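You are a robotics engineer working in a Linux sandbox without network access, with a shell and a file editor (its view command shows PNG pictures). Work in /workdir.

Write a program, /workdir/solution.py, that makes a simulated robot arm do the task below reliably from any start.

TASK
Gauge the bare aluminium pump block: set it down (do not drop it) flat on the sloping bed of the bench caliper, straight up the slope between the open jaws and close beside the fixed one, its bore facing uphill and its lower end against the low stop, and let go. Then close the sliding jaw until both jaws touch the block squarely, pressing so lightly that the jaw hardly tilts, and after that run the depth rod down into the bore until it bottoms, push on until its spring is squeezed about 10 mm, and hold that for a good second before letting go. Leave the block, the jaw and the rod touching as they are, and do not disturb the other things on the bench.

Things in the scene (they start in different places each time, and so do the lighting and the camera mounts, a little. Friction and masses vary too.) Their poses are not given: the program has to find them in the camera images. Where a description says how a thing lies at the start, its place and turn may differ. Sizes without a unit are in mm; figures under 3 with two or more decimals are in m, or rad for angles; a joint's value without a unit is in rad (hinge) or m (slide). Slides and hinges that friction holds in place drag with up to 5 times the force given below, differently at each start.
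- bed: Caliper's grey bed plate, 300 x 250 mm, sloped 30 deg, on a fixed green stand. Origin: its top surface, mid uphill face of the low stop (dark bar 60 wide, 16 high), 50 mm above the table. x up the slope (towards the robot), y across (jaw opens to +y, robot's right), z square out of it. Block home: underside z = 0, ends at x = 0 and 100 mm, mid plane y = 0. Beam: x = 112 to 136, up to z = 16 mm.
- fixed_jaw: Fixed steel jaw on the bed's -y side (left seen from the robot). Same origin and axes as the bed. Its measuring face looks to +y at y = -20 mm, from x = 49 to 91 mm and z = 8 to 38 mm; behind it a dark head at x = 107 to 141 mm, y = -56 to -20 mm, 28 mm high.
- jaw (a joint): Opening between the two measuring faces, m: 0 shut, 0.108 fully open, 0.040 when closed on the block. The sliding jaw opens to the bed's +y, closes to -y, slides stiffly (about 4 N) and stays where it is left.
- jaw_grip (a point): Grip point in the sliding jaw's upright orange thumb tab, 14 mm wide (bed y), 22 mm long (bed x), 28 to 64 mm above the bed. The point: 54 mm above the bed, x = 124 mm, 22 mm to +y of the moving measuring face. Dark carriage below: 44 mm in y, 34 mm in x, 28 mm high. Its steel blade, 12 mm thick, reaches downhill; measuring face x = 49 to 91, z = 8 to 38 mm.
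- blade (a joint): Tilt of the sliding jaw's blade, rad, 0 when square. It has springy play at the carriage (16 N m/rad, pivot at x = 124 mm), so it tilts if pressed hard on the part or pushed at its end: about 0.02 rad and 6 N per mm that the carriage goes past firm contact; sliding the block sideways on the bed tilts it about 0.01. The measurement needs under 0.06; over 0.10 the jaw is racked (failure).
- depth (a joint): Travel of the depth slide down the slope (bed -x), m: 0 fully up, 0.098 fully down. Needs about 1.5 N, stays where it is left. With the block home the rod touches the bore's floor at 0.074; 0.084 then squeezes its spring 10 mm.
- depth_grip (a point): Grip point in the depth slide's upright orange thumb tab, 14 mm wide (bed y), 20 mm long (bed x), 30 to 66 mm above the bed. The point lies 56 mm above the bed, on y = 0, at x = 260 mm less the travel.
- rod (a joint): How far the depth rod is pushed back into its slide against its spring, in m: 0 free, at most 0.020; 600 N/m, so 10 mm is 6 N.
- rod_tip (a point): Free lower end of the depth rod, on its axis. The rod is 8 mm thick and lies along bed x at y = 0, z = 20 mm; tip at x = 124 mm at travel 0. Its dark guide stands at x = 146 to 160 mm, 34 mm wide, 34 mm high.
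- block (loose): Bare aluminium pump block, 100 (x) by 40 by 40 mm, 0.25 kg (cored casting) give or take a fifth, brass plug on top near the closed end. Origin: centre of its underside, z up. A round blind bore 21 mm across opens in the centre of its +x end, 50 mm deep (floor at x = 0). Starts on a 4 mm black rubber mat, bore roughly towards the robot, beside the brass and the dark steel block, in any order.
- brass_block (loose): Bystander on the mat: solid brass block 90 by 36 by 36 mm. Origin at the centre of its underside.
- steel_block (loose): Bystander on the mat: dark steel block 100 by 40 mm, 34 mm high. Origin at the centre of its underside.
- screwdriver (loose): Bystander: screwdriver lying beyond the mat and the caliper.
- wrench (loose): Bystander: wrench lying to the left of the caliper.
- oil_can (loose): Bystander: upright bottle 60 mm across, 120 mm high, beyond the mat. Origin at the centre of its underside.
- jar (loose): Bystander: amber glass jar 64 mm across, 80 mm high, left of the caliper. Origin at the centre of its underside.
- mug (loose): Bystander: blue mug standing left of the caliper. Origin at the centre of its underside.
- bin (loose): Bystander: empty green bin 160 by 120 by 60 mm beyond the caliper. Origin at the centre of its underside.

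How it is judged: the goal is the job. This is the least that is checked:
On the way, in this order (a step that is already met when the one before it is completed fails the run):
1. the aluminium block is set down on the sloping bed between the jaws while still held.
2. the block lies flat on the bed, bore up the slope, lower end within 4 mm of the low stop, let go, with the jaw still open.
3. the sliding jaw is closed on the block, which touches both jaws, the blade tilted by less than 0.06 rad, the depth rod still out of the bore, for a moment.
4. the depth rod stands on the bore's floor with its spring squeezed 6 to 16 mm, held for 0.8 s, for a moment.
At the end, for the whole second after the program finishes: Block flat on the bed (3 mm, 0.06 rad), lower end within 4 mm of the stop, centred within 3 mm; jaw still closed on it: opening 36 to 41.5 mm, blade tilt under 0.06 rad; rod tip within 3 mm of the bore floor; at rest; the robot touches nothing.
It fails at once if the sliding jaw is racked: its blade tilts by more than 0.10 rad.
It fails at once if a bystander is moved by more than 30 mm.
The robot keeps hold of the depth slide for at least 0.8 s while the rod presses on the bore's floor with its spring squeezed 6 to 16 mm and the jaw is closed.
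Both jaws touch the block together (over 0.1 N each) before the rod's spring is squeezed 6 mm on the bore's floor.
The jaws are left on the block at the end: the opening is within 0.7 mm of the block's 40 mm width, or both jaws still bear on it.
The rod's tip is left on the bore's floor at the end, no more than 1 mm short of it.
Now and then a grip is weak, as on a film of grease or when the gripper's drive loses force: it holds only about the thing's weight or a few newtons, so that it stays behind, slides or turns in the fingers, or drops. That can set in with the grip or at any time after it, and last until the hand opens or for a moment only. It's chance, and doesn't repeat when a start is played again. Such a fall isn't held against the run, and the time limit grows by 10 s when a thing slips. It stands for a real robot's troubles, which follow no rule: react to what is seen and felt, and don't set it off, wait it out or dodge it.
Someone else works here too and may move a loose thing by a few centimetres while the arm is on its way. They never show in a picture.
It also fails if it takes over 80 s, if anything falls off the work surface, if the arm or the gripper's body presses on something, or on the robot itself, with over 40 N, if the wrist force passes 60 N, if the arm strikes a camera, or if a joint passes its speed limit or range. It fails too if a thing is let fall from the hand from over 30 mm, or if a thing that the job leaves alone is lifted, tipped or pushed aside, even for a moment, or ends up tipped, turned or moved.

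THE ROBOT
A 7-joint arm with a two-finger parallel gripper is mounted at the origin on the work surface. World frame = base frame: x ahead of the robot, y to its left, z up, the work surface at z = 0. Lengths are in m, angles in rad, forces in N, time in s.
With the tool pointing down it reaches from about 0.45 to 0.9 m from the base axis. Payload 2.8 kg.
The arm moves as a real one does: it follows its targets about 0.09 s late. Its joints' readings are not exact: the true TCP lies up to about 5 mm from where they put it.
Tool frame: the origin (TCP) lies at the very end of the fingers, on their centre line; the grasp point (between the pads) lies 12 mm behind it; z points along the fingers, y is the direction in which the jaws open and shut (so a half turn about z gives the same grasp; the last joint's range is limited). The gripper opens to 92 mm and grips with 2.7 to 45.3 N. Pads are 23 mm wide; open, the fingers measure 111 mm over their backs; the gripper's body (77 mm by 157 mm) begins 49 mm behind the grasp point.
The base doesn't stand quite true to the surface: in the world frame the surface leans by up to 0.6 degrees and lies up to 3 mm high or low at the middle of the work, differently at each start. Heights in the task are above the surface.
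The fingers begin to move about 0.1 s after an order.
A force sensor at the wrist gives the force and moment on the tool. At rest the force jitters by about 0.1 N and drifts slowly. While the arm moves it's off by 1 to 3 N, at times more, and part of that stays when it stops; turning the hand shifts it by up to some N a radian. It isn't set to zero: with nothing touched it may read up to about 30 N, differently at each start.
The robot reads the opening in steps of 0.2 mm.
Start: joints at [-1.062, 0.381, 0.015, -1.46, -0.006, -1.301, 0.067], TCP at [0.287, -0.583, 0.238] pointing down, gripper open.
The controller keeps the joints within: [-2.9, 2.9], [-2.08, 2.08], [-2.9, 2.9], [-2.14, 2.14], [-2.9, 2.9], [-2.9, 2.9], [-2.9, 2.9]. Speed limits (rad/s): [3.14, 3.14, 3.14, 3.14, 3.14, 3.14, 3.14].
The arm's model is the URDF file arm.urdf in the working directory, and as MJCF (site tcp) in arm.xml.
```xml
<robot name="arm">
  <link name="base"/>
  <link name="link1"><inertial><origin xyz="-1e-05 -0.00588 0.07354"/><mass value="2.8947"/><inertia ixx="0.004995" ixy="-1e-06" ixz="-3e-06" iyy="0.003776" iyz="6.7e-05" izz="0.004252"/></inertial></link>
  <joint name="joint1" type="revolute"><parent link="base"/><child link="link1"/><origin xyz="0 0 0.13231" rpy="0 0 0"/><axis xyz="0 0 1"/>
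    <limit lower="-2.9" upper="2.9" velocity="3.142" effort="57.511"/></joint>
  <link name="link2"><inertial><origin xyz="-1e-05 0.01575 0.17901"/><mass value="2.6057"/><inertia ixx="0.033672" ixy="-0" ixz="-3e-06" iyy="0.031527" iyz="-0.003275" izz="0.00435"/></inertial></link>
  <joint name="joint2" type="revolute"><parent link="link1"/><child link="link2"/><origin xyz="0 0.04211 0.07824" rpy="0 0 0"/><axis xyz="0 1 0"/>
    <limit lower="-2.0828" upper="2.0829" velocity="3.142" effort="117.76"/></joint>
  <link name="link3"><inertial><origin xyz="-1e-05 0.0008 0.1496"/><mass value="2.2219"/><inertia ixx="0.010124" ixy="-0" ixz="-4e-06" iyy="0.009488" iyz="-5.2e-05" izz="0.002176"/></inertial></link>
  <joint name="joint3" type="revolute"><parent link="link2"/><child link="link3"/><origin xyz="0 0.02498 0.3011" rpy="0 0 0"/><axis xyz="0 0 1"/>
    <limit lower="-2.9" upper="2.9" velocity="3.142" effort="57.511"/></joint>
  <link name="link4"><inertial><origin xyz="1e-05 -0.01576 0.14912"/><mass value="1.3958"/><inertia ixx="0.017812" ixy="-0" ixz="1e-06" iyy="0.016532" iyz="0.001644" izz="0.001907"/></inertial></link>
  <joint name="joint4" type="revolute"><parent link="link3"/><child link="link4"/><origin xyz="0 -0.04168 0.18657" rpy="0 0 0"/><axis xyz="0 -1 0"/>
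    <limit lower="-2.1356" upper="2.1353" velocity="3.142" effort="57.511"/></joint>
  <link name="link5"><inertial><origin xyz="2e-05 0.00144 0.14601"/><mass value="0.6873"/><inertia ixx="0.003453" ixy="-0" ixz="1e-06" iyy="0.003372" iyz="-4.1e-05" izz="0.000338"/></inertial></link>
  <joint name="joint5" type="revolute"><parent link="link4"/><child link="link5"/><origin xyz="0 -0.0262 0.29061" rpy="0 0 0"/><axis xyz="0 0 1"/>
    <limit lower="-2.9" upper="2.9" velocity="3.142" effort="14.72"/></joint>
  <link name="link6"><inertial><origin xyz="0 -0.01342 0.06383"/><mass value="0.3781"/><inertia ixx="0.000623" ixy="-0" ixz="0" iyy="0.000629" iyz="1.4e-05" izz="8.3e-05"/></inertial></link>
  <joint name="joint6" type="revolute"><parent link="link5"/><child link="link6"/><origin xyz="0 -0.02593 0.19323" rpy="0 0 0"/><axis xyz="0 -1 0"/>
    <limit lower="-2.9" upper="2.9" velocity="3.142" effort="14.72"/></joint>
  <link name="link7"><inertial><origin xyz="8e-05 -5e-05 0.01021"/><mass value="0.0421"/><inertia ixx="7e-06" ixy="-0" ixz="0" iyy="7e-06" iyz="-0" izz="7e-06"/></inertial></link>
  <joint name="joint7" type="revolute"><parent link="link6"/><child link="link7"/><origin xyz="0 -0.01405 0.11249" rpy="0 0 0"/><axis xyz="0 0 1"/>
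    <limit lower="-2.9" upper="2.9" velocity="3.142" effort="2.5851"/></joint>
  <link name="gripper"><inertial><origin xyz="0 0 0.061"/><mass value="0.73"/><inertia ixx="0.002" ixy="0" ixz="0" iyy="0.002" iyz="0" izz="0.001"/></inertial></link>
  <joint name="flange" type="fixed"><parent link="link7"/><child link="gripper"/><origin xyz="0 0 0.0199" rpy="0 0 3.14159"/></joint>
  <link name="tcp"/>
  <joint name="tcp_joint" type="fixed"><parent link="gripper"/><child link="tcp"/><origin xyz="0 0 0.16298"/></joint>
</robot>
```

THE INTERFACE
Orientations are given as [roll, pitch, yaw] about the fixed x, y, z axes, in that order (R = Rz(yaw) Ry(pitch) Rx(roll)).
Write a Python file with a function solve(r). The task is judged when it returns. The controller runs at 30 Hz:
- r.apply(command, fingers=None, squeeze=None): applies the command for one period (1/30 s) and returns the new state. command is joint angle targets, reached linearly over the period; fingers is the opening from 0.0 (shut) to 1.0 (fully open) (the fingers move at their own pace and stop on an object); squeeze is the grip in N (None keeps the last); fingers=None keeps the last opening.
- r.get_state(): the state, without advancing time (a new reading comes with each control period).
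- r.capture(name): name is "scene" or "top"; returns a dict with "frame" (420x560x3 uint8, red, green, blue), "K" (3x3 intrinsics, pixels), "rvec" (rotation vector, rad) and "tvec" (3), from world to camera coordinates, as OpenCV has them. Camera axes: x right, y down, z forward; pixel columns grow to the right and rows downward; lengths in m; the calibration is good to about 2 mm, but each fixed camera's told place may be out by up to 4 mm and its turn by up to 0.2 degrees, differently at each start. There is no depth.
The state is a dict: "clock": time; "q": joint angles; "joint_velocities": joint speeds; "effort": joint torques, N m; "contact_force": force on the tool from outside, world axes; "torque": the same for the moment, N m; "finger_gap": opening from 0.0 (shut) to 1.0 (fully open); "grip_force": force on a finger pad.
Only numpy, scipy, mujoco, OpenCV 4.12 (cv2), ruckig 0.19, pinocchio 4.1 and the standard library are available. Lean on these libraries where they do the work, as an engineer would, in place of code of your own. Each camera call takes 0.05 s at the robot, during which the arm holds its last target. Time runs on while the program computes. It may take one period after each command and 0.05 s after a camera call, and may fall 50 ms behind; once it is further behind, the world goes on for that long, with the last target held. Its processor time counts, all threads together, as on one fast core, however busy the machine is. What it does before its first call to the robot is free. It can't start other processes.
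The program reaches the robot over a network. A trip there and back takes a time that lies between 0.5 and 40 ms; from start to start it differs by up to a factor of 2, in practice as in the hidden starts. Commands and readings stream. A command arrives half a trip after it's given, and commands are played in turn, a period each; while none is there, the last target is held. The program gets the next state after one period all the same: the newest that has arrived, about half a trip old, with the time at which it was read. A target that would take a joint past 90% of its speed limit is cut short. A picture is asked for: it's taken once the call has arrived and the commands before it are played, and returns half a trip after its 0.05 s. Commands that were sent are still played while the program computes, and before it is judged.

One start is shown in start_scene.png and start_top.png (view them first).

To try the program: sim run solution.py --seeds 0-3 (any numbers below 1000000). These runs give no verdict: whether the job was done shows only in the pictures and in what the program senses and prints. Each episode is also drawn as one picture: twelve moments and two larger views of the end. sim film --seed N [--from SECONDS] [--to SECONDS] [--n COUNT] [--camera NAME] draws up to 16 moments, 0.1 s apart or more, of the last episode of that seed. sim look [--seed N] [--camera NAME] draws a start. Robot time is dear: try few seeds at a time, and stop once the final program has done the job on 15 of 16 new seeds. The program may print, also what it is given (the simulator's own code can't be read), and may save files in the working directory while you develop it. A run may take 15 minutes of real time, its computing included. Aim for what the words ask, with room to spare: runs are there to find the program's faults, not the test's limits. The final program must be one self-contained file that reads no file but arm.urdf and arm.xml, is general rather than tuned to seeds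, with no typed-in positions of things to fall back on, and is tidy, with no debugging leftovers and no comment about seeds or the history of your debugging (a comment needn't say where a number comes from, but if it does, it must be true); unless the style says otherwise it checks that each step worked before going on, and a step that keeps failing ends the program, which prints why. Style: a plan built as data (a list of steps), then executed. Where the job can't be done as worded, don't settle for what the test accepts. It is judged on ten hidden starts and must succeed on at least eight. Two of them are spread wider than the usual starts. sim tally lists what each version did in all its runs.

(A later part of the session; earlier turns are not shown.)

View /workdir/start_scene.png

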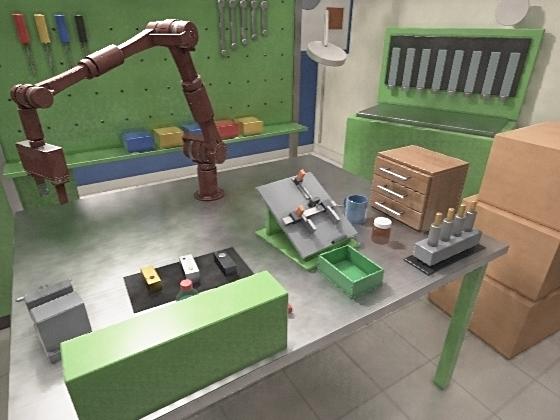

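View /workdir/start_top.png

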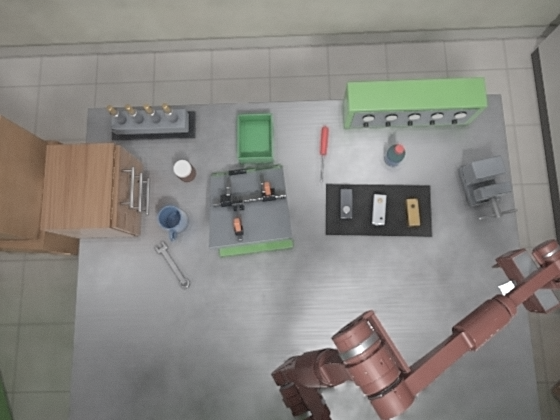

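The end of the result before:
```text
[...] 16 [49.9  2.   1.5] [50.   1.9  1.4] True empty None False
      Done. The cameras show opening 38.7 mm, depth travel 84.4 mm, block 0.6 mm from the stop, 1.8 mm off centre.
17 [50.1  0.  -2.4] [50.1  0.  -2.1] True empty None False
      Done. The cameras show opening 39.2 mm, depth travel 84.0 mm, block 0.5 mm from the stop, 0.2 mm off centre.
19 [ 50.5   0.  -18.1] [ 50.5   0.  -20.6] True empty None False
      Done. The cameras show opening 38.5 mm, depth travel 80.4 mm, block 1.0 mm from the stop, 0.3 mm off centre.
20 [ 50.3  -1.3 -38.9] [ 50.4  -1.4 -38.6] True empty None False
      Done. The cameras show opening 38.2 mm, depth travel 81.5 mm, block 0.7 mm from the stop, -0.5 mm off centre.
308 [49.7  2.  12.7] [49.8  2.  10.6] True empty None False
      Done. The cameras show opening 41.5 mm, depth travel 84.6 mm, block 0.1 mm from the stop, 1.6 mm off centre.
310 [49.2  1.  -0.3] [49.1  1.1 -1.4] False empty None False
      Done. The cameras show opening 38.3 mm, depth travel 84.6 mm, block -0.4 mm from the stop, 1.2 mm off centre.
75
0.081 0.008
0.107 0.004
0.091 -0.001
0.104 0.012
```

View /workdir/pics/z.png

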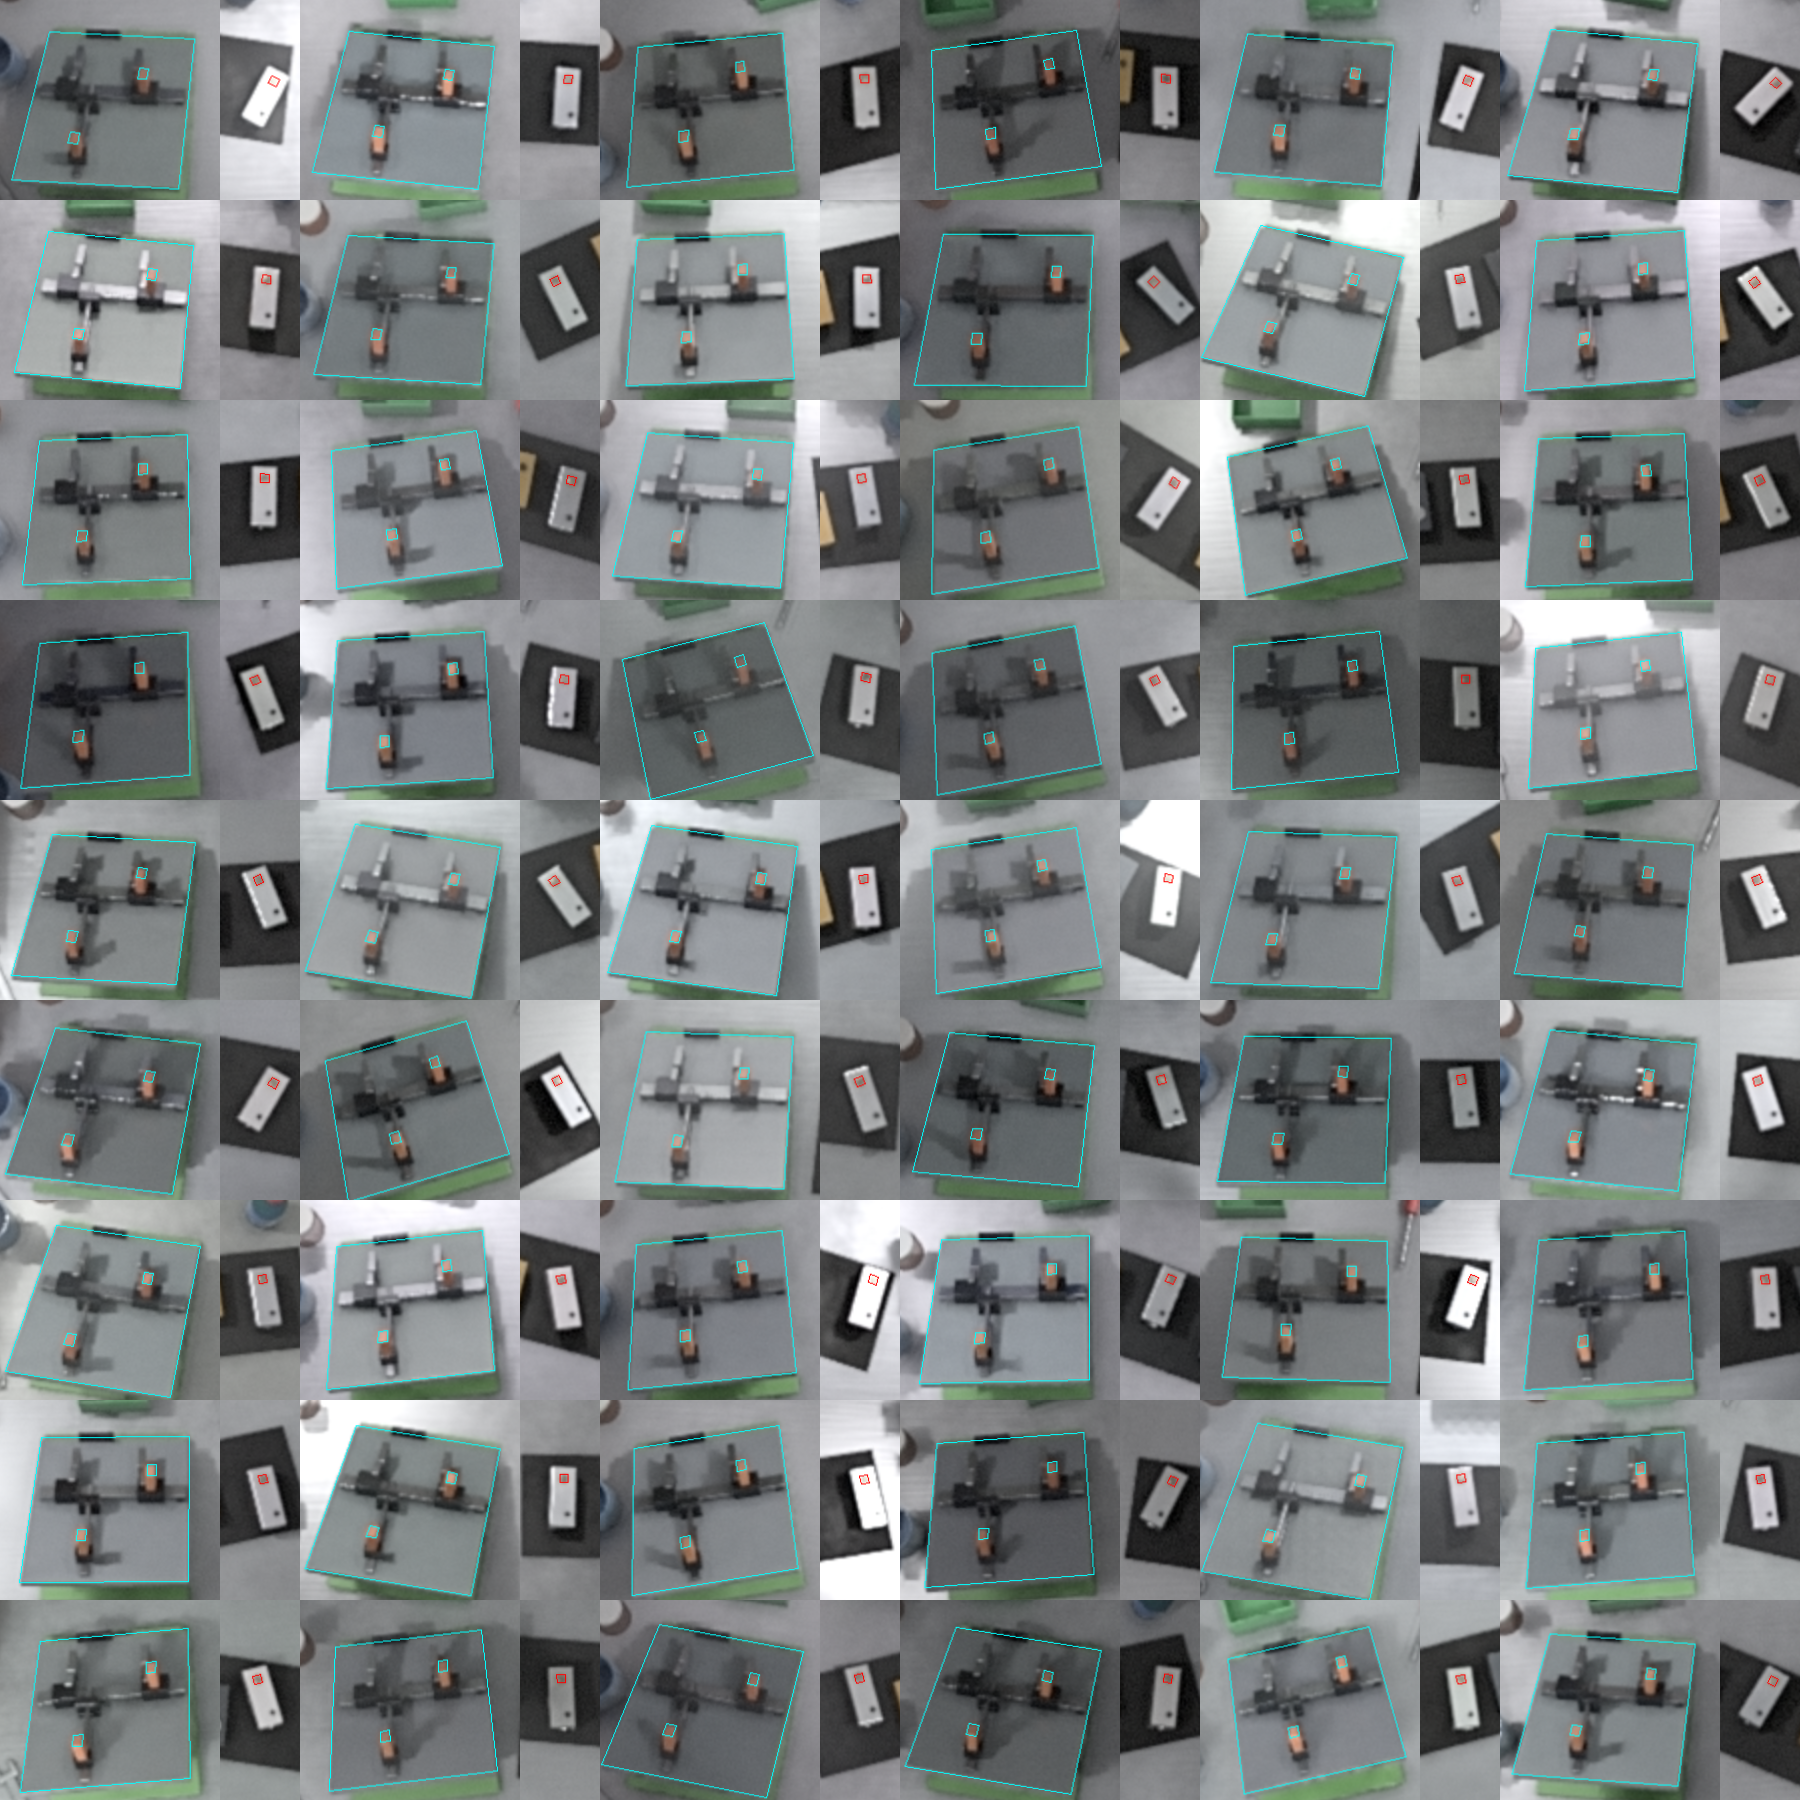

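```bash
cd /workdir && awk 'length>100' solution.py; grep -n "DBG\|seed" solution.py; wc -l solution.py; cat solution.py
```

```bash
cd /workdir && sim run solution.py --seeds 409,411 2>&1 | grep -v drawn
```

```text
962 solution.py
"""Gauge the aluminium pump block in the bench caliper.

The cameras locate the caliper and the block by fitting box models to the pictures; the last
millimetres are found by touch. The job is the list PLAN at the end of the file.
Lengths are in m, except in the box models and where they are multiplied by MM.
"""
import itertools
from collections import Counter, namedtuple
from contextlib import suppress

import cv2
import mujoco
import numpy as np
import ruckig
from scipy.spatial.transform import Rotation

MM = 1e-3
DT = 1 / 30

# The bench
SLOPE = np.radians(30)
BED_HEIGHT = 50 * MM
MAT_HEIGHT = 4 * MM
BLOCK_LENGTH = 100 * MM
BLOCK_WIDTH = 40 * MM
BLOCK_WEIGHT = 2.45         # N, give or take a fifth
BALANCE_X = -3 * MM         # the bore moves the block's centre of mass towards the closed end
BEAM_X = 112 * MM
ROD_TIP_X = 124 * MM        # at travel 0
JAW_TAB_X = 124 * MM
JAW_TAB_Y = 2 * MM          # at opening 0
JAW_TAB_WIDTH = 14 * MM
DEPTH_TAB_X = 260 * MM      # at travel 0
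DEPTH_TAB_LENGTH = 20 * MM
FLOOR_TRAVEL = 74 * MM      # depth travel at which the rod meets the bore's floor
ROD_SPRING = 600.0          # N/m

# The robot
FULL_GAP = 92 * MM
GRIP = 45.0                 # N
LIGHT_GRIP = 5.0            # N: holds the block but lets it turn between the pads
JOINT_RANGE = np.array([2.9, 2.08, 2.9, 2.14, 2.9, 2.9, 2.9]) - 0.04
PAD_DEPTH = 12 * MM         # from the fingertips to the middle of the pads
WRIST_LEVER = 0.15          # from the force sensor to the middle of the pads
CRASH_FORCE = 40.0          # N

# The way the job is done
BLOCK_GRIP_Z = 12 * MM      # fingertips above the block's underside
LOW_GRIP_X = -26 * MM       # a grip here on the block keeps the fingers downhill of the fixed jaw
CARRY_Z = 145 * MM          # block's underside above the table, clear of the oil can
TAB_GRIP_Z = 47 * MM        # fingertips above the bed
HOVER_Z = 88 * MM           # fingertips above the bed, clear of the tabs
JAW_PRESS = 6.0             # N on the block, over and above the jaw's drag
ROD_SQUEEZE = 10 * MM
HOLD_TIME = 1.5
SIGHT = 6 * MM              # about two pixels: finer errors are left to touch
TRIES = 4


class Fault(Exception):
    """A step did not work."""


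def require(condition, message):
    if not condition:
        raise Fault(message)


# ---------------------------------------------------------------- geometry

def pose(x=0.0, y=0.0, z=0.0, roll=0.0, pitch=0.0, yaw=0.0):
    frame = np.eye(4)
    frame[:3, :3] = Rotation.from_euler("xyz", (roll, pitch, yaw)).as_matrix()
    frame[:3, 3] = x, y, z
    return frame


def hand(x, y, z, turn=0.0):
    """Tool pose pointing down a frame's z axis; unturned, the fingers close along its y axis."""
    return pose(x, y, z, roll=np.pi, yaw=np.pi + turn)


def shifted(frame, offset):
    frame = frame.copy()
    frame[:3, 3] += offset
    return frame


def transform(frame, points):
    return np.asarray(points) @ frame[:3, :3].T + frame[:3, 3]


def place_in(frame, other):
    """Origin of the other frame in this frame's coordinates."""
    return (other[:3, 3] - frame[:3, 3]) @ frame[:3, :3]


CORNERS = np.array(list(itertools.product((0, 1), repeat=3)))
FACES = np.array([[0, 1, 3, 2], [4, 6, 7, 5], [0, 4, 5, 1],
                  [2, 3, 7, 6], [0, 2, 6, 4], [1, 5, 7, 3]])


def boxes(frame, *rows):
    """Turn rows (drawing layer, x0, x1, y0, y1, z0, z1) in mm into (layer, world corners)."""
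    spans = np.array(rows)[:, 1:].reshape(-1, 3, 2) * MM
    corners = transform(frame, spans[:, [0, 1, 2], CORNERS])
    return [(row[0], box) for row, box in zip(rows, corners)]


def bed_pose(x, y, z, yaw):
    return pose(x, y, z, pitch=-SLOPE, yaw=yaw)


def caliper_model(bed, opening, travel):
    face = (opening - BLOCK_WIDTH / 2) / MM
    slide = (DEPTH_TAB_X - travel) / MM
    stand = boxes(bed @ pose(pitch=SLOPE) @ pose(z=-BED_HEIGHT),
                  (0, -18, 268, -81, 151, 0, 9),                    # foot
                  (1, 194, 212, -70, 139, 9, 155),                  # tall leg
                  (1, 4, 19, -70, 139, 9, 45))                      # short leg
    return stand + boxes(bed,
                         (2, -11, 289, -95, 155, -8, 0),            # bed
                         (3, 112, 136, -82, 153, 0, 16),            # beam
                         (3, 160, 279, -12, 12, 0, 3),              # depth slide's track
                         (3, 146, 160, -17, 17, 0, 34),             # rod guide
                         (4, 107, 141, -56, -20, 0, 28),            # head
                         (4, 91, 107, -32, -22, 4, 35),             # fixed jaw
                         (4, 49, 91, -32, -20, 8, 38),
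                         (4, slide - 12, slide + 12, -14, 14, 0, 26),
                         (4, 160, slide - 12, -3, 3, 17, 23),       # rod
                         (7, -10, 0, -30, 30, 0, 16),               # low stop
                         (7, 107, 141, face, face + 44, 0, 28),     # carriage
                         (7, 91, 107, face + 2, face + 12, 4, 35),  # sliding jaw
                         (7, 49, 91, face, face + 12, 8, 38),
                         (8, 113, 135, face + 15, face + 29, 28, 64),  # tabs
                         (8, slide - 10, slide + 10, -7, 7, 30, 66))


def block_model(block):
    return boxes(block,
                 (5, -50, 50, -20, 20, 0, 40),
                 (6, -37, -23, -7, 7, 40, 42),      # brass plug
                 (6, 27, 33, 6, 12, 40, 40.1))      # small dark port near the bore end


# ---------------------------------------------------------------- vision

class View:
    """A picture and its camera; shift (pixels) corrects the camera's told pose."""

    def __init__(self, shot, shift):
        rotation = cv2.Rodrigues(np.asarray(shot["rvec"], float))[0]
        self.image = shot["frame"].astype(np.float32)
        self.matrix = shot["K"] @ np.c_[rotation, shot["tvec"]]
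        self.eye = -rotation.T @ shot["tvec"]
        self.shift = shift

    def project(self, points):
        h = points @ self.matrix[:, :3].T + self.matrix[:, 3]
        return h[..., :2] / h[..., 2:] + self.shift

    def at_height(self, pixel, z):
        ray = np.linalg.solve(self.matrix[:, :3], np.r_[pixel - self.shift, 1])
        return self.eye + ray * (z - self.eye[2]) / ray[2]

    def sample(self, image, grid):
        """Values of an image from this camera at a 2-D grid of world points."""
        uv = self.project(grid).astype(np.float32)
        return cv2.remap(image, uv[..., 0], uv[..., 1], cv2.INTER_LINEAR)


class Patch:
    """Draws a box model over part of a view, in colours taken from the picture itself."""
    ZOOM = 4
    LARGE_FACE = 1000       # pixels; a larger face is shaded, a smaller one has one colour
    SMOOTHING = 3           # pixels

    def __init__(self, view, model):
        uv = view.project(np.concatenate([box for _, box in model]))
        self.view = view
        self.corner = np.maximum(uv.min(0).astype(int) - 6, 0)
        end = np.maximum(uv.max(0).astype(int) + 7, 0)
        self.image = view.image[self.corner[1]:end[1], self.corner[0]:end[0]]
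        require(self.image.size, "a thing lies outside the picture")
        self.zoomed = self.image.repeat(self.ZOOM, 0).repeat(self.ZOOM, 1)

    def outlines(self, model, shift):
        uv = self.view.project(np.array([box for _, box in model])) + shift
        sixteenths = ((uv - self.corner + 0.5) * self.ZOOM - 0.5) * 16
        return sixteenths[:, FACES].reshape(-1, 4, 2).round().astype(np.int32)

    def shrink(self, zoomed):
        size = self.image.shape[1::-1]
        return cv2.resize(zoomed, size, interpolation=cv2.INTER_AREA).astype(np.float32)

    def learn(self, model, shift):
        """Work out the visible faces, their colours and the background for this placing."""
        faces = self.outlines(model, shift)
        rank = [10 * layer - np.linalg.norm(box.mean(0) - self.view.eye) for layer, box in model]
        self.order = [f for b in np.argsort(rank) for f in range(6 * b, 6 * b + 6)
                      if cv2.contourArea(faces[f], oriented=True) < 0]
        labels = np.zeros(self.zoomed.shape[:2], np.uint8)
        for f in self.order:
            cv2.fillConvexPoly(labels, faces[f], f + 1, shift=4)
        count = np.bincount(labels.ravel(), minlength=len(faces) + 1) + 1e-6
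        sums = [np.bincount(labels.ravel(), c.ravel(), len(count)) for c in cv2.split(self.zoomed)]
        self.colours = (sums / count).T[1:].tolist()
        self.background = self.shading(labels == 0)
        self.shadings = {f: self.shading(labels == f + 1) for f in self.order
                         if count[f + 1] > self.LARGE_FACE * self.ZOOM ** 2}

    def shading(self, region):
        """The region's colours, smoothed and carried a little way past its edges."""
        inside = np.float32(self.shrink(np.float32(region)) > 0.99)
        smooth = (cv2.GaussianBlur(self.image * inside[..., None], (0, 0), self.SMOOTHING)
                  / (cv2.GaussianBlur(inside, (0, 0), self.SMOOTHING)[..., None] + 1e-9))
        return cv2.resize(smooth.round().astype(np.uint8), region.shape[::-1])

    def mismatch(self, model, shift, blur):
        faces, canvas = self.outlines(model, shift), self.background.copy()
        for f in self.order:
            if f in self.shadings:
                mask = np.zeros(canvas.shape[:2], np.uint8)
                cv2.fillConvexPoly(mask, faces[f], 1, shift=4)
                cv2.copyTo(self.shadings[f], mask, canvas)
            else:
                cv2.fillConvexPoly(canvas, faces[f], self.colours[f], shift=4)
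        return cv2.GaussianBlur(self.shrink(canvas) - self.image, (0, 0), blur).ravel()


def fit(views, model, guess, steps, spreads, shift_spread=0.01):
    """Refine model(*parameters) against the views, coarse to fine (robust Gauss-Newton).

    steps are the parameters' difference steps and spreads say how far they may be from the
    guess. Returns the parameters and a further pixel shift for each view.
    """
    n, extra = len(guess), 2 * len(views)
    start = np.r_[guess, np.zeros(extra)]
    steps = np.r_[steps, np.full(extra, 0.5)]
    prior = np.diag(np.r_[spreads, np.full(extra, shift_spread)] ** -2.0)
    patches = [Patch(view, model(*guess)) for view in views]

    def mismatch(p, blur):
        placed = model(*p[:n])
        return np.concatenate([patch.mismatch(placed, shift, blur)
                               for patch, shift in zip(patches, p[n:].reshape(-1, 2))])

    p = start.copy()
    for blur in np.geomspace(2, 0.5, 20):
        for patch, shift in zip(patches, p[n:].reshape(-1, 2)):
            patch.learn(model(*p[:n]), shift)
        error = mismatch(p, blur)
        slopes = np.array([mismatch(p + d, blur) - mismatch(p - d, blur)
                           for d in np.diag(steps)]) / (2 * steps[:, None])
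        outlier = np.repeat((error.reshape(-1, 3) ** 2).mean(1), 3) / 20 ** 2
        weighted = slopes / ((1 + outlier) * 200 ** 2)
        p -= np.linalg.solve(prior + weighted @ slopes.T, prior @ (p - start) + weighted @ error)
    return p[:n], p[n:].reshape(-1, 2)


def orangeness(image):
    r, g, b = cv2.split(cv2.GaussianBlur(image, (0, 0), 0.7))
    return np.clip(np.minimum(r - g - 0.5 * (g - b), 2.5 * (g - b)) / (0.15 * (r + 20)), 0, 1)


def guess_caliper(top, scene):
    """Try each orange spot as the depth tab: the other tab and the dark parts must match too."""
    orange = orangeness(top.image)
    orange_aside = cv2.dilate(orangeness(scene.image), np.ones((5, 5)))
    grey = top.image.mean(2) + 1
    dark = np.clip(2 - 2 * cv2.GaussianBlur(grey, (0, 0), 1) / cv2.blur(grey, (25, 25)), 0, 1)
    trials = np.array(list(itertools.product(np.pi + np.arange(-1, 1, 0.025),
                                             np.arange(60, 111, 4) * MM,
                                             np.arange(0, 26, 5) * MM)))
    yaws, openings, travels = trials.T
    marks = np.array([(260, 0, 56), (124, 2, 54),                   # the tabs
                      (-5, -22, 12), (-5, 0, 12), (-5, 22, 12),     # the low stop
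                      (130, -38, 28), (160, -10, 20)]) * MM         # the head, the rod guide
    marks = np.tile(marks, (len(trials), 1, 1))
    marks[:, 0, 0] -= travels
    marks[:, 1, 1] += openings
    turns = Rotation.from_euler("yz", np.c_[np.full(len(yaws), -SLOPE), yaws])
    marks = marks @ turns.inv().as_matrix()
    _, _, stats, centres = cv2.connectedComponentsWithStats(np.uint8(orange > 0.6))
    areas = stats[:, cv2.CC_STAT_AREA]
    best_score, best = 1.5, None
    for centre in centres[(areas > 15) & (areas < 250)]:
        origins = top.at_height(centre, BED_HEIGHT + marks[:, 0, 2].mean()) - marks[:, 0]
        points = marks + origins[:, None]
        scores = (top.sample(orange, points[:, :2]).min(1)
                  + scene.sample(orange_aside, points[:, :2]).mean(1) / 2
                  + top.sample(dark, points[:, 2:]).mean(1))
        i = scores.argmax()
        if scores[i] > best_score:
            best_score, best = scores[i], np.r_[origins[i, :2], BED_HEIGHT, trials[i]]
    require(best is not None, "the caliper is not to be seen")
    return best


def read_slides(views, bed):
    """The jaw's opening and the depth slide's travel, from where their tracks show orange."""
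    tab = np.array(list(itertools.product(range(-10, 11, 5), range(-6, 7, 3), (36, 48, 60)))) * MM
    values = np.arange(-30, 136) * MM
    tracks = (((JAW_TAB_X, JAW_TAB_Y, 0), (0, 1, 0)), ((DEPTH_TAB_X, 0, 0), (-1, 0, 0)))
    readings = []
    for zero, direction in tracks:
        points = transform(bed, tab + zero + values[:, None, None] * direction)
        orange = np.mean([view.sample(orangeness(view.image), points) for view in views], (0, 2))
        require(orange.max() > 0.3, "a thumb tab is not to be seen")
        readings.append(np.average(values, weights=np.maximum(orange - 0.6 * orange.max(), 0)))
    return readings


def block_shaped_spots(view, feature):
    """The three (x, y, yaw) within reach at which a block's top best covers a high feature."""
    cell = 3 * MM
    x, y = np.mgrid[0.3:0.9:cell, -0.65:0.45:cell]
    flat = view.sample(feature, np.dstack([x, y, np.full_like(x, MAT_HEIGHT + BLOCK_WIDTH)]))
    u, v = np.mgrid[-22:23, -22:23] * cell
    yaws = np.linspace(0, np.pi, 30, endpoint=False)
    scores = []
    for c, s in zip(np.cos(yaws), np.sin(yaws)):
        outside = np.maximum(abs(u * c + v * s) - BLOCK_LENGTH / 2,
                             abs(v * c - u * s) - BLOCK_WIDTH / 2)
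        face, rim = outside < -MM, (outside > MM) & (outside < 10 * MM)
        scores.append(cv2.filter2D(flat, -1, face / face.sum() - rim / rim.sum()))
    best, yaw = np.max(scores, 0), yaws[np.argmax(scores, 0)]
    peaks = map(tuple, np.argwhere(best == cv2.dilate(best, np.ones((21, 21)))))
    return [(x[i], y[i], yaw[i]) for i in sorted(peaks, key=lambda i: -best[i])[:3]]


FACE_POINTS = [*itertools.product((-12, 0, 12), (-11, 0, 11)),
< truncated lines 334-608 >
...lf, z):
        """The tool's pose with the block z above its resting place."""
        return self.block @ pose(z=z) @ self.grip

    def landing(self):
        """(x, y) on the bed with room round the block, and for the fingers between the jaws."""
        return np.array([min(BEAM_X, ROD_TIP_X - self.travel) / 2 + 2 * MM,
                         min((self.opening - BLOCK_WIDTH) / 2, 20 * MM)])

    def jaw_tab(self, z):
        return self.bed @ hand(JAW_TAB_X, JAW_TAB_Y + self.opening, z)

    def depth_tab(self, z):
        return self.bed @ hand(DEPTH_TAB_X - self.travel, 0, z, turn=np.pi / 2)

    def hover(self):
        """The pose square above the hand's present one that is clear of the caliper."""
        rise = HOVER_Z - place_in(self.bed, self.arm.target)[2]
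        return shifted(self.arm.target, max(rise, 0) * self.bed[:3, 2])


def find_caliper(job):
    views = job.look("top", "scene")
    guess = guess_caliper(*views)
    place, slides = guess[:4], guess[4:]
    for _ in range(2):
        place, shifts = fit(views, lambda *p: caliper_model(bed_pose(*p), *slides), place,
                            (1.5 * MM, 1.5 * MM, 1.5 * MM, 0.01), (0.05, 0.05, 0.002, 1),
                            shift_spread=1.0)
        for view, shift in zip(views, shifts):
            view.shift = view.shift + shift
            require(abs(view.shift).max() < 5, "the cameras disagree about the caliper")
        slides = read_slides(views, bed_pose(*place))
    job.shifts = {"top": views[0].shift, "scene": views[1].shift}
    job.first_views = views
    job.bed = job.bed_seen = bed_pose(*place)
    job.opening, job.travel = slides


def clear_view(job):
    """Put down the block if it is held, and take the arm out of the cameras' way."""
    arm = job.arm
    if arm.at_home:
        return
    arm.move(arm.pose)
    if arm.held:
        down = -job.block[:3, 2]
        if np.linalg.norm(place_in(job.holding(0), arm.target)) > 60 * MM:
            arm.move(job.holding(CARRY_Z), job.holding(35 * MM))
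        arm.touch(down, 0.015, 45 * MM, force=4)
        arm.held = None
        arm.relax(down)
    if arm.gap < BLOCK_WIDTH + 6 * MM:
        arm.release(BLOCK_WIDTH + 10 * MM, speed=0.1)
    rise = np.clip(CARRY_Z - arm.target[2, 3], 0, 70 * MM)
    clear = shifted(arm.target, -rise * arm.target[:3, 2])
    arm.move(clear, shifted(clear, (0, 0, max(CARRY_Z + 10 * MM - clear[2, 3], 0))))
    arm.swing(arm.home)
    arm.wait(0.2)


def find_block(job):
    """Look for the block on the mat, else between the jaws, else wherever the bench has changed."""
    clear_view(job)
    top, scene = job.look("top", "scene")
    plane = pose(z=MAT_HEIGHT)
    spots = block_shaped_spots(top, top.image.min(2))
    place = locate_block([top, scene], plane, spots, ON_MAT)
    if place is None:
        plane = job.bed
        place = locate_between_jaws([top, scene], job.bed_seen)
    if place is None:
        plane = pose()
        spots = block_shaped_spots(top, newcomers(job.first_views[0], top))
        place = locate_block([top, scene], plane, spots, ON_BENCH)
    require(place is not None, "the block is not to be seen lying flat with its plug up")
    block = plane @ pose(*place[:2], yaw=place[2])
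    job.block_stayed = job.block is not None and np.linalg.norm(place_in(job.block, block)) < 3 * MM
    job.block, job.block_on_bed, job.block_view = block, plane is job.bed, scene


def balanced_grip(arm, block):
    """A grip on the block's middle. The hand leans only as far as the elbow's range demands."""
    for lean in np.radians(sorted(range(-21, 22, 3), key=abs)):
        grip = pose(BALANCE_X, 0, BLOCK_GRIP_Z + PAD_DEPTH, pitch=lean) @ hand(0, 0, -PAD_DEPTH)
        with suppress(Fault):
            if all(abs(arm.inverse(block @ grip, arm.q)) < JOINT_RANGE - 0.02):
                return grip
    raise Fault("the block lies out of reach")


def pick_up(job):
    arm, up = job.arm, job.block[:3, 2]
    descent = 48 * MM
    job.grip = balanced_grip(arm, job.block)
    arm.fingers = BLOCK_WIDTH + 2 * job.finger_room
    arm.swing(arm.inverse(job.holding(CARRY_Z), arm.q))
    arm.move(job.holding(descent))
    require(job.block_stayed or not block_changed(job.block_view, *job.look("scene"), job.block),
            "the block has been moved")
    if arm.touch(-up, 0.04, descent, force=4):
        job.finger_room = 8 * MM
        arm.relax(-up, clearance=5 * MM)
        raise Fault("a finger came down on something")
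    arm.wait(0.3)
    empty = arm.mean("torque", 4)
    arm.grasp(BLOCK_WIDTH)
    arm.move(job.holding(12 * MM))
    arm.wait(0.3)
    balanced = np.cross(WRIST_LEVER * arm.target[:3, 2], -BLOCK_WEIGHT * up)
    tipping = (arm.mean("torque", 4) - empty - balanced) @ job.block[:3, 1]
    require(abs(tipping) < 0.035 + np.linalg.norm(balanced) / 5,
            "the block is not held by its middle")
    require(arm.grip_is_firm(), "the grip has gone weak")


def carry(job):
    """Bring the block in from the side to plumb above its place, where a slip does least harm."""
    beside = job.bed @ pose(70 * MM, 220 * MM, 110 * MM, pitch=SLOPE)
    over = job.bed @ pose(92 * MM, job.landing()[1], 88 * MM)
    job.arm.move(job.holding(CARRY_Z), beside @ job.grip, over @ job.grip, overlap=0.45)


def set_down(job):
    """Set the block down flat between the jaws, uphill of the stop, and ease it to the stop."""
    arm = job.arm
    uphill, across, up = job.bed[:3, :3].T
    arm.wait(0.25)
    free_force, free_moment = arm.force(), arm.mean("torque", 3)

    def block():
        return arm.pose @ np.linalg.inv(job.grip)

    def height():
        return place_in(job.bed, block())[2]

    def lower():
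        arm.creep(-up, 0.022, height() + 8 * MM, lambda: (arm.force() - free_force) @ up > 5)
        arm.wait(0.2)

    def bears_on_lower_end():
        sensor = transform(arm.pose, (0, 0, -PAD_DEPTH - WRIST_LEVER))
        force = arm.force() - free_force
        moment = arm.mean("torque", 3) - free_moment + np.cross(sensor - block()[:3, 3], force)
        return moment @ across > 20 * MM * (force @ up)

    def flatten():
        """Hold lightly and press, so that a block that has turned in the fingers turns back."""
        arm.squeeze = LIGHT_GRIP
        arm.wait(0.25)
        lower()
        arm.squeeze = GRIP
        arm.relax(-up)

    (x, y), z = job.landing(), 26 * MM
    for _ in range(TRIES):
        arm.move(job.bed @ pose(x, y, z) @ job.grip, speed=0.15)
        lower()
        if height() < 8 * MM or not bears_on_lower_end():
            break
        x, z = x + 5 * MM, height() + 5 * MM        # it has landed on the stop
        arm.relax(-up, clearance=5 * MM)
    flatten()
    arm.touch(-uphill, 0.012, x - BLOCK_LENGTH / 2 + 10 * MM, 3.5, arm.side_force)
    arm.relax(-uphill)
    flatten()
    x, y, z = place_in(job.bed, block())
    arm.release(BLOCK_WIDTH + 8 * MM, speed=0.03)
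    job.block = job.bed @ pose(np.clip(x, 46 * MM, 54 * MM), y, np.clip(z, -4 * MM, 5 * MM))
    job.block_on_bed = True


def seat_block(job):
    """Take the block by its lower end and feel it home: fixed jaw, low stop, bed. Let go."""
    arm = job.arm
    uphill, across, up = job.bed[:3, :3].T
    job.grip = hand(LOW_GRIP_X, 0, BLOCK_GRIP_Z)
    if arm.at_home:
        arm.fingers = BLOCK_WIDTH + 22 * MM
        arm.swing(arm.inverse(shifted(job.holding(60 * MM), (0, 0, 50 * MM)), arm.q))
        arm.move(job.holding(45 * MM))
        require(not arm.touch(-up, 0.04, 45 * MM, force=4), "a finger came down on something")
    arm.move(job.holding(0))
    arm.grasp(BLOCK_WIDTH)
    x, y, z = place_in(job.bed, job.block)
    y = min(y, job.opening - BLOCK_WIDTH - 8 * MM)
    arm.move(job.bed @ pose(x + 2 * MM, y, z + 3 * MM) @ job.grip)

    require(arm.touch(-across, 0.015, job.hand_on_bed()[1] + 14 * MM, 2.5, arm.side_force),
            "the fixed jaw was not felt")
    y = job.hand_on_bed()[1]
    arm.relax(-across, clearance=0.4 * MM)
    require(abs(y) < 11 * MM, "the block met something before the fixed jaw")
    require(arm.touch(-uphill, 0.01, 18 * MM, 3.5, arm.side_force), "the low stop was not felt")
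    arm.relax(-uphill)
    require(arm.touch(-up, 0.01, 12 * MM, force=5), "the bed was not felt")
    z = job.hand_on_bed()[2] - BLOCK_GRIP_Z
    arm.relax(-up)
    arm.release(BLOCK_WIDTH + 18 * MM, speed=0.03)
    job.bed = job.bed @ pose(y=y, z=np.clip(z, -2 * MM, 3 * MM))


def check_block(job):
    clear_view(job)
    views, home = job.look("top", "scene"), (BLOCK_LENGTH / 2, 0, 0)
    place = locate_between_jaws(views, job.bed_seen)
    if place is None:       # glare or shade can hide the marks: go by the outline
        require(block_changed(job.first_views[1], views[1], job.bed_seen @ pose(*home)),
                "the block is not between the jaws")
        place = fit_block(views, job.bed_seen, home)
    require(all(abs(place - home) < (SIGHT, SIGHT, 0.15)),
            "the block is not seen lying against the stop beside the fixed jaw")


def take_tab(job, tab, width):
    """Come down over a thumb tab and grip it. tab(z) is the tool's pose z above the bed."""
    arm = job.arm
    if arm.at_home:
        arm.swing(arm.inverse(shifted(tab(HOVER_Z), (0, 0, 60 * MM)), arm.q))
    arm.move(job.hover(), tab(HOVER_Z))
    arm.fingers = width + 38 * MM
    arm.move(tab(TAB_GRIP_Z + 27 * MM))
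    require(not arm.touch(-job.bed[:3, 2], 0.04, 27 * MM, force=5), "a finger came down on the tab")
    arm.grasp(width)


def close_jaw(job):
    """Slide the jaw up to the block, learn its drag on the way, and press just a little more."""
    arm, shut = job.arm, -job.bed[:3, 1]

    def opening():
        return job.hand_on_bed()[1] + (arm.gap - JAW_TAB_WIDTH) / 2 - JAW_TAB_Y

    def slide(direction, speed, until):
        require(arm.creep(direction, speed, 100 * MM, until), "the jaw does not slide")

    take_tab(job, job.jaw_tab, JAW_TAB_WIDTH)
    try:
        slide(-shut, 0.03, lambda: opening() > BLOCK_WIDTH + 15 * MM)
        slide(shut, 0.035, lambda: opening() < BLOCK_WIDTH + 15 * MM)
        slide(shut, 0.01, lambda: opening() < BLOCK_WIDTH + 5 * MM)
        drag = arm.side_force(10)
        slide(shut, 0.008, lambda: (drag - arm.side_force()) @ shut > JAW_PRESS - 1
              or opening() < BLOCK_WIDTH - 7 * MM)
        arm.wait(0.4)
        press = (drag - arm.side_force()) @ shut
        require(press > JAW_PRESS / 2 and opening() < BLOCK_WIDTH + 2.5 * MM,
                f"the jaw stopped at {opening() / MM:.1f} mm, pressing with {press:.1f} N")
        print(f"Jaw closed to {opening() / MM:.1f} mm, pressing with {press:.1f} N.")
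    finally:
        arm.held = None
        arm.relax(shut)
        job.opening = opening()
        arm.release(JAW_TAB_WIDTH + 22 * MM)


def floor_from_push(travels, forces):
    """Travel at which a steady drag starts to grow at the rod's spring rate."""
    trials = np.arange(travels[0], travels[-1], 0.1 * MM)
    spring = ROD_SPRING * np.maximum(travels - trials[:, None], 0)
    return trials[np.var(forces - spring, axis=1).argmin()]


def gauge_depth(job):
    """Run the rod to the bore's floor, squeeze its spring, hold, and let it ease back."""
    arm, down = job.arm, -job.bed[:3, 0]
    travels, forces = [], []

    def travel():
        return DEPTH_TAB_X - job.hand_on_bed()[0] - (arm.gap - DEPTH_TAB_LENGTH) / 2

    def slide(direction, speed, until):
        require(arm.creep(direction, speed, 100 * MM, until), "the depth slide does not move")

    def spring_felt():
        travels.append(travel())
        forces.append(-arm.force(1) @ down)
        return (len(forces) > 20 and np.mean(forces[-5:]) - np.median(forces) > 3.5
                or travel() > FLOOR_TRAVEL + 16 * MM)

    take_tab(job, job.depth_tab, DEPTH_TAB_LENGTH)
    try:
        slide(-down, 0.03, lambda: travel() < FLOOR_TRAVEL - 22 * MM)
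        slide(down, 0.035, lambda: travel() > FLOOR_TRAVEL - 20 * MM)
        slide(down, 0.012, spring_felt)
        floor = floor_from_push(np.array(travels), np.array(forces))
        require(abs(floor - FLOOR_TRAVEL) < 11 * MM, "the rod did not meet the bore's floor")
        slide(down, 0.006, lambda: travel() > floor + ROD_SQUEEZE - 0.5 * MM)
        arm.wait(HOLD_TIME)
        require(arm.grip_is_firm(round(HOLD_TIME / DT)), "the grip was weak during the hold")
        squeeze = travel() - floor
        require(abs(squeeze - ROD_SQUEEZE) < 2.5 * MM,
                f"the rod's spring was squeezed {squeeze / MM:.1f} mm")
        print(f"Floor felt at {floor / MM:.1f} mm, spring held squeezed {squeeze / MM:.1f} mm.")
    finally:
        arm.held = None
        arm.relax(down)
        job.travel = travel()
        # Opened slowly, or the spring would throw the slide back and the rod off the floor.
        arm.release(DEPTH_TAB_LENGTH + 28 * MM, speed=0.018)
    arm.move(job.depth_tab(HOVER_Z + 40 * MM))


def check_result(job):
    job.arm.swing(job.arm.home)
    views = job.look("top", "scene")
    opening, travel = read_slides(views, job.bed_seen)
    caliper = caliper_model(job.bed_seen, opening, travel)
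    (x, y), _ = fit(views, lambda x, y: caliper + block_model(job.bed_seen @ pose(x, y)),
                    (BLOCK_LENGTH / 2, 0), (1.5 * MM, 1.5 * MM), (0.02, 0.02))
    seen = (f"opening {opening / MM:.1f} mm, depth travel {travel / MM:.1f} mm, "
            f"block {(x - BLOCK_LENGTH / 2) / MM:.1f} mm from the stop, {y / MM:.1f} mm off centre")
    errors = abs(opening - BLOCK_WIDTH), FLOOR_TRAVEL - travel, abs(x - BLOCK_LENGTH / 2), abs(y)
    require(max(errors) < SIGHT, f"the cameras show {seen}")
    print(f"Done. The cameras show {seen}.")


def off_bed(job):
    return not job.block_on_bed


# After a fault the plan resumes at the step named in retry_from.
Step = namedtuple("Step", "action retry_from needed", defaults=[lambda job: True])

PLAN = [
    Step(find_caliper, retry_from=find_caliper),
    Step(find_block, retry_from=find_block),
    Step(pick_up, retry_from=find_block, needed=off_bed),
    Step(carry, retry_from=find_block, needed=off_bed),
    Step(set_down, retry_from=find_block, needed=off_bed),
    Step(seat_block, retry_from=find_block),
    Step(check_block, retry_from=find_block),
    Step(close_jaw, retry_from=close_jaw),
    Step(gauge_depth, retry_from=gauge_depth),
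    Step(check_result, retry_from=check_result),
]


def solve(r):
    cv2.setNumThreads(1)
    job, faults, index = Job(r), Counter(), 0
    actions = [step.action for step in PLAN]
    while index < len(PLAN):
        step = PLAN[index]
        name = step.action.__name__
        try:
            if step.needed(job):
                step.action(job)
            index += 1
        except Fault as fault:
            faults[name] += 1
            print(f"{name}: {fault}")
            if faults[name] == TRIES:
                print(f"Stopping: {name} failed {TRIES} times.")
                return
            index = actions.index(step.retry_from)
```

```text
seed 409: ran (50.89 s, 2.31 s of it while the program computed)
  peaks (forces smoothed over 0.04 s; joint_speed as a share of its limit): {'wrist_N': 17.81, 'joint_speed': 0.48}
  printed:
    Jaw closed to 39.1 mm, pressing with 5.6 N.
    Floor felt at 73.8 mm, spring held squeezed 10.1 mm.
    Done. The cameras show opening 39.1 mm, depth travel 80.2 mm, block 1.8 mm from the stop, -1.2 mm off centre.
seed 411: ran (50.49 s, 2.12 s of it while the program computed)
  peaks (forces smoothed over 0.04 s; joint_speed as a share of its limit): {'wrist_N': 19.17, 'joint_speed': 0.47}
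  printed:
    Jaw closed to 39.8 mm, pressing with 5.4 N.
    Floor felt at 75.3 mm, spring held squeezed 10.0 mm.
    Done. The cameras show opening 37.5 mm, depth travel 78.3 mm, block 0.8 mm from the stop, -1.2 mm off centre.
2 run
```

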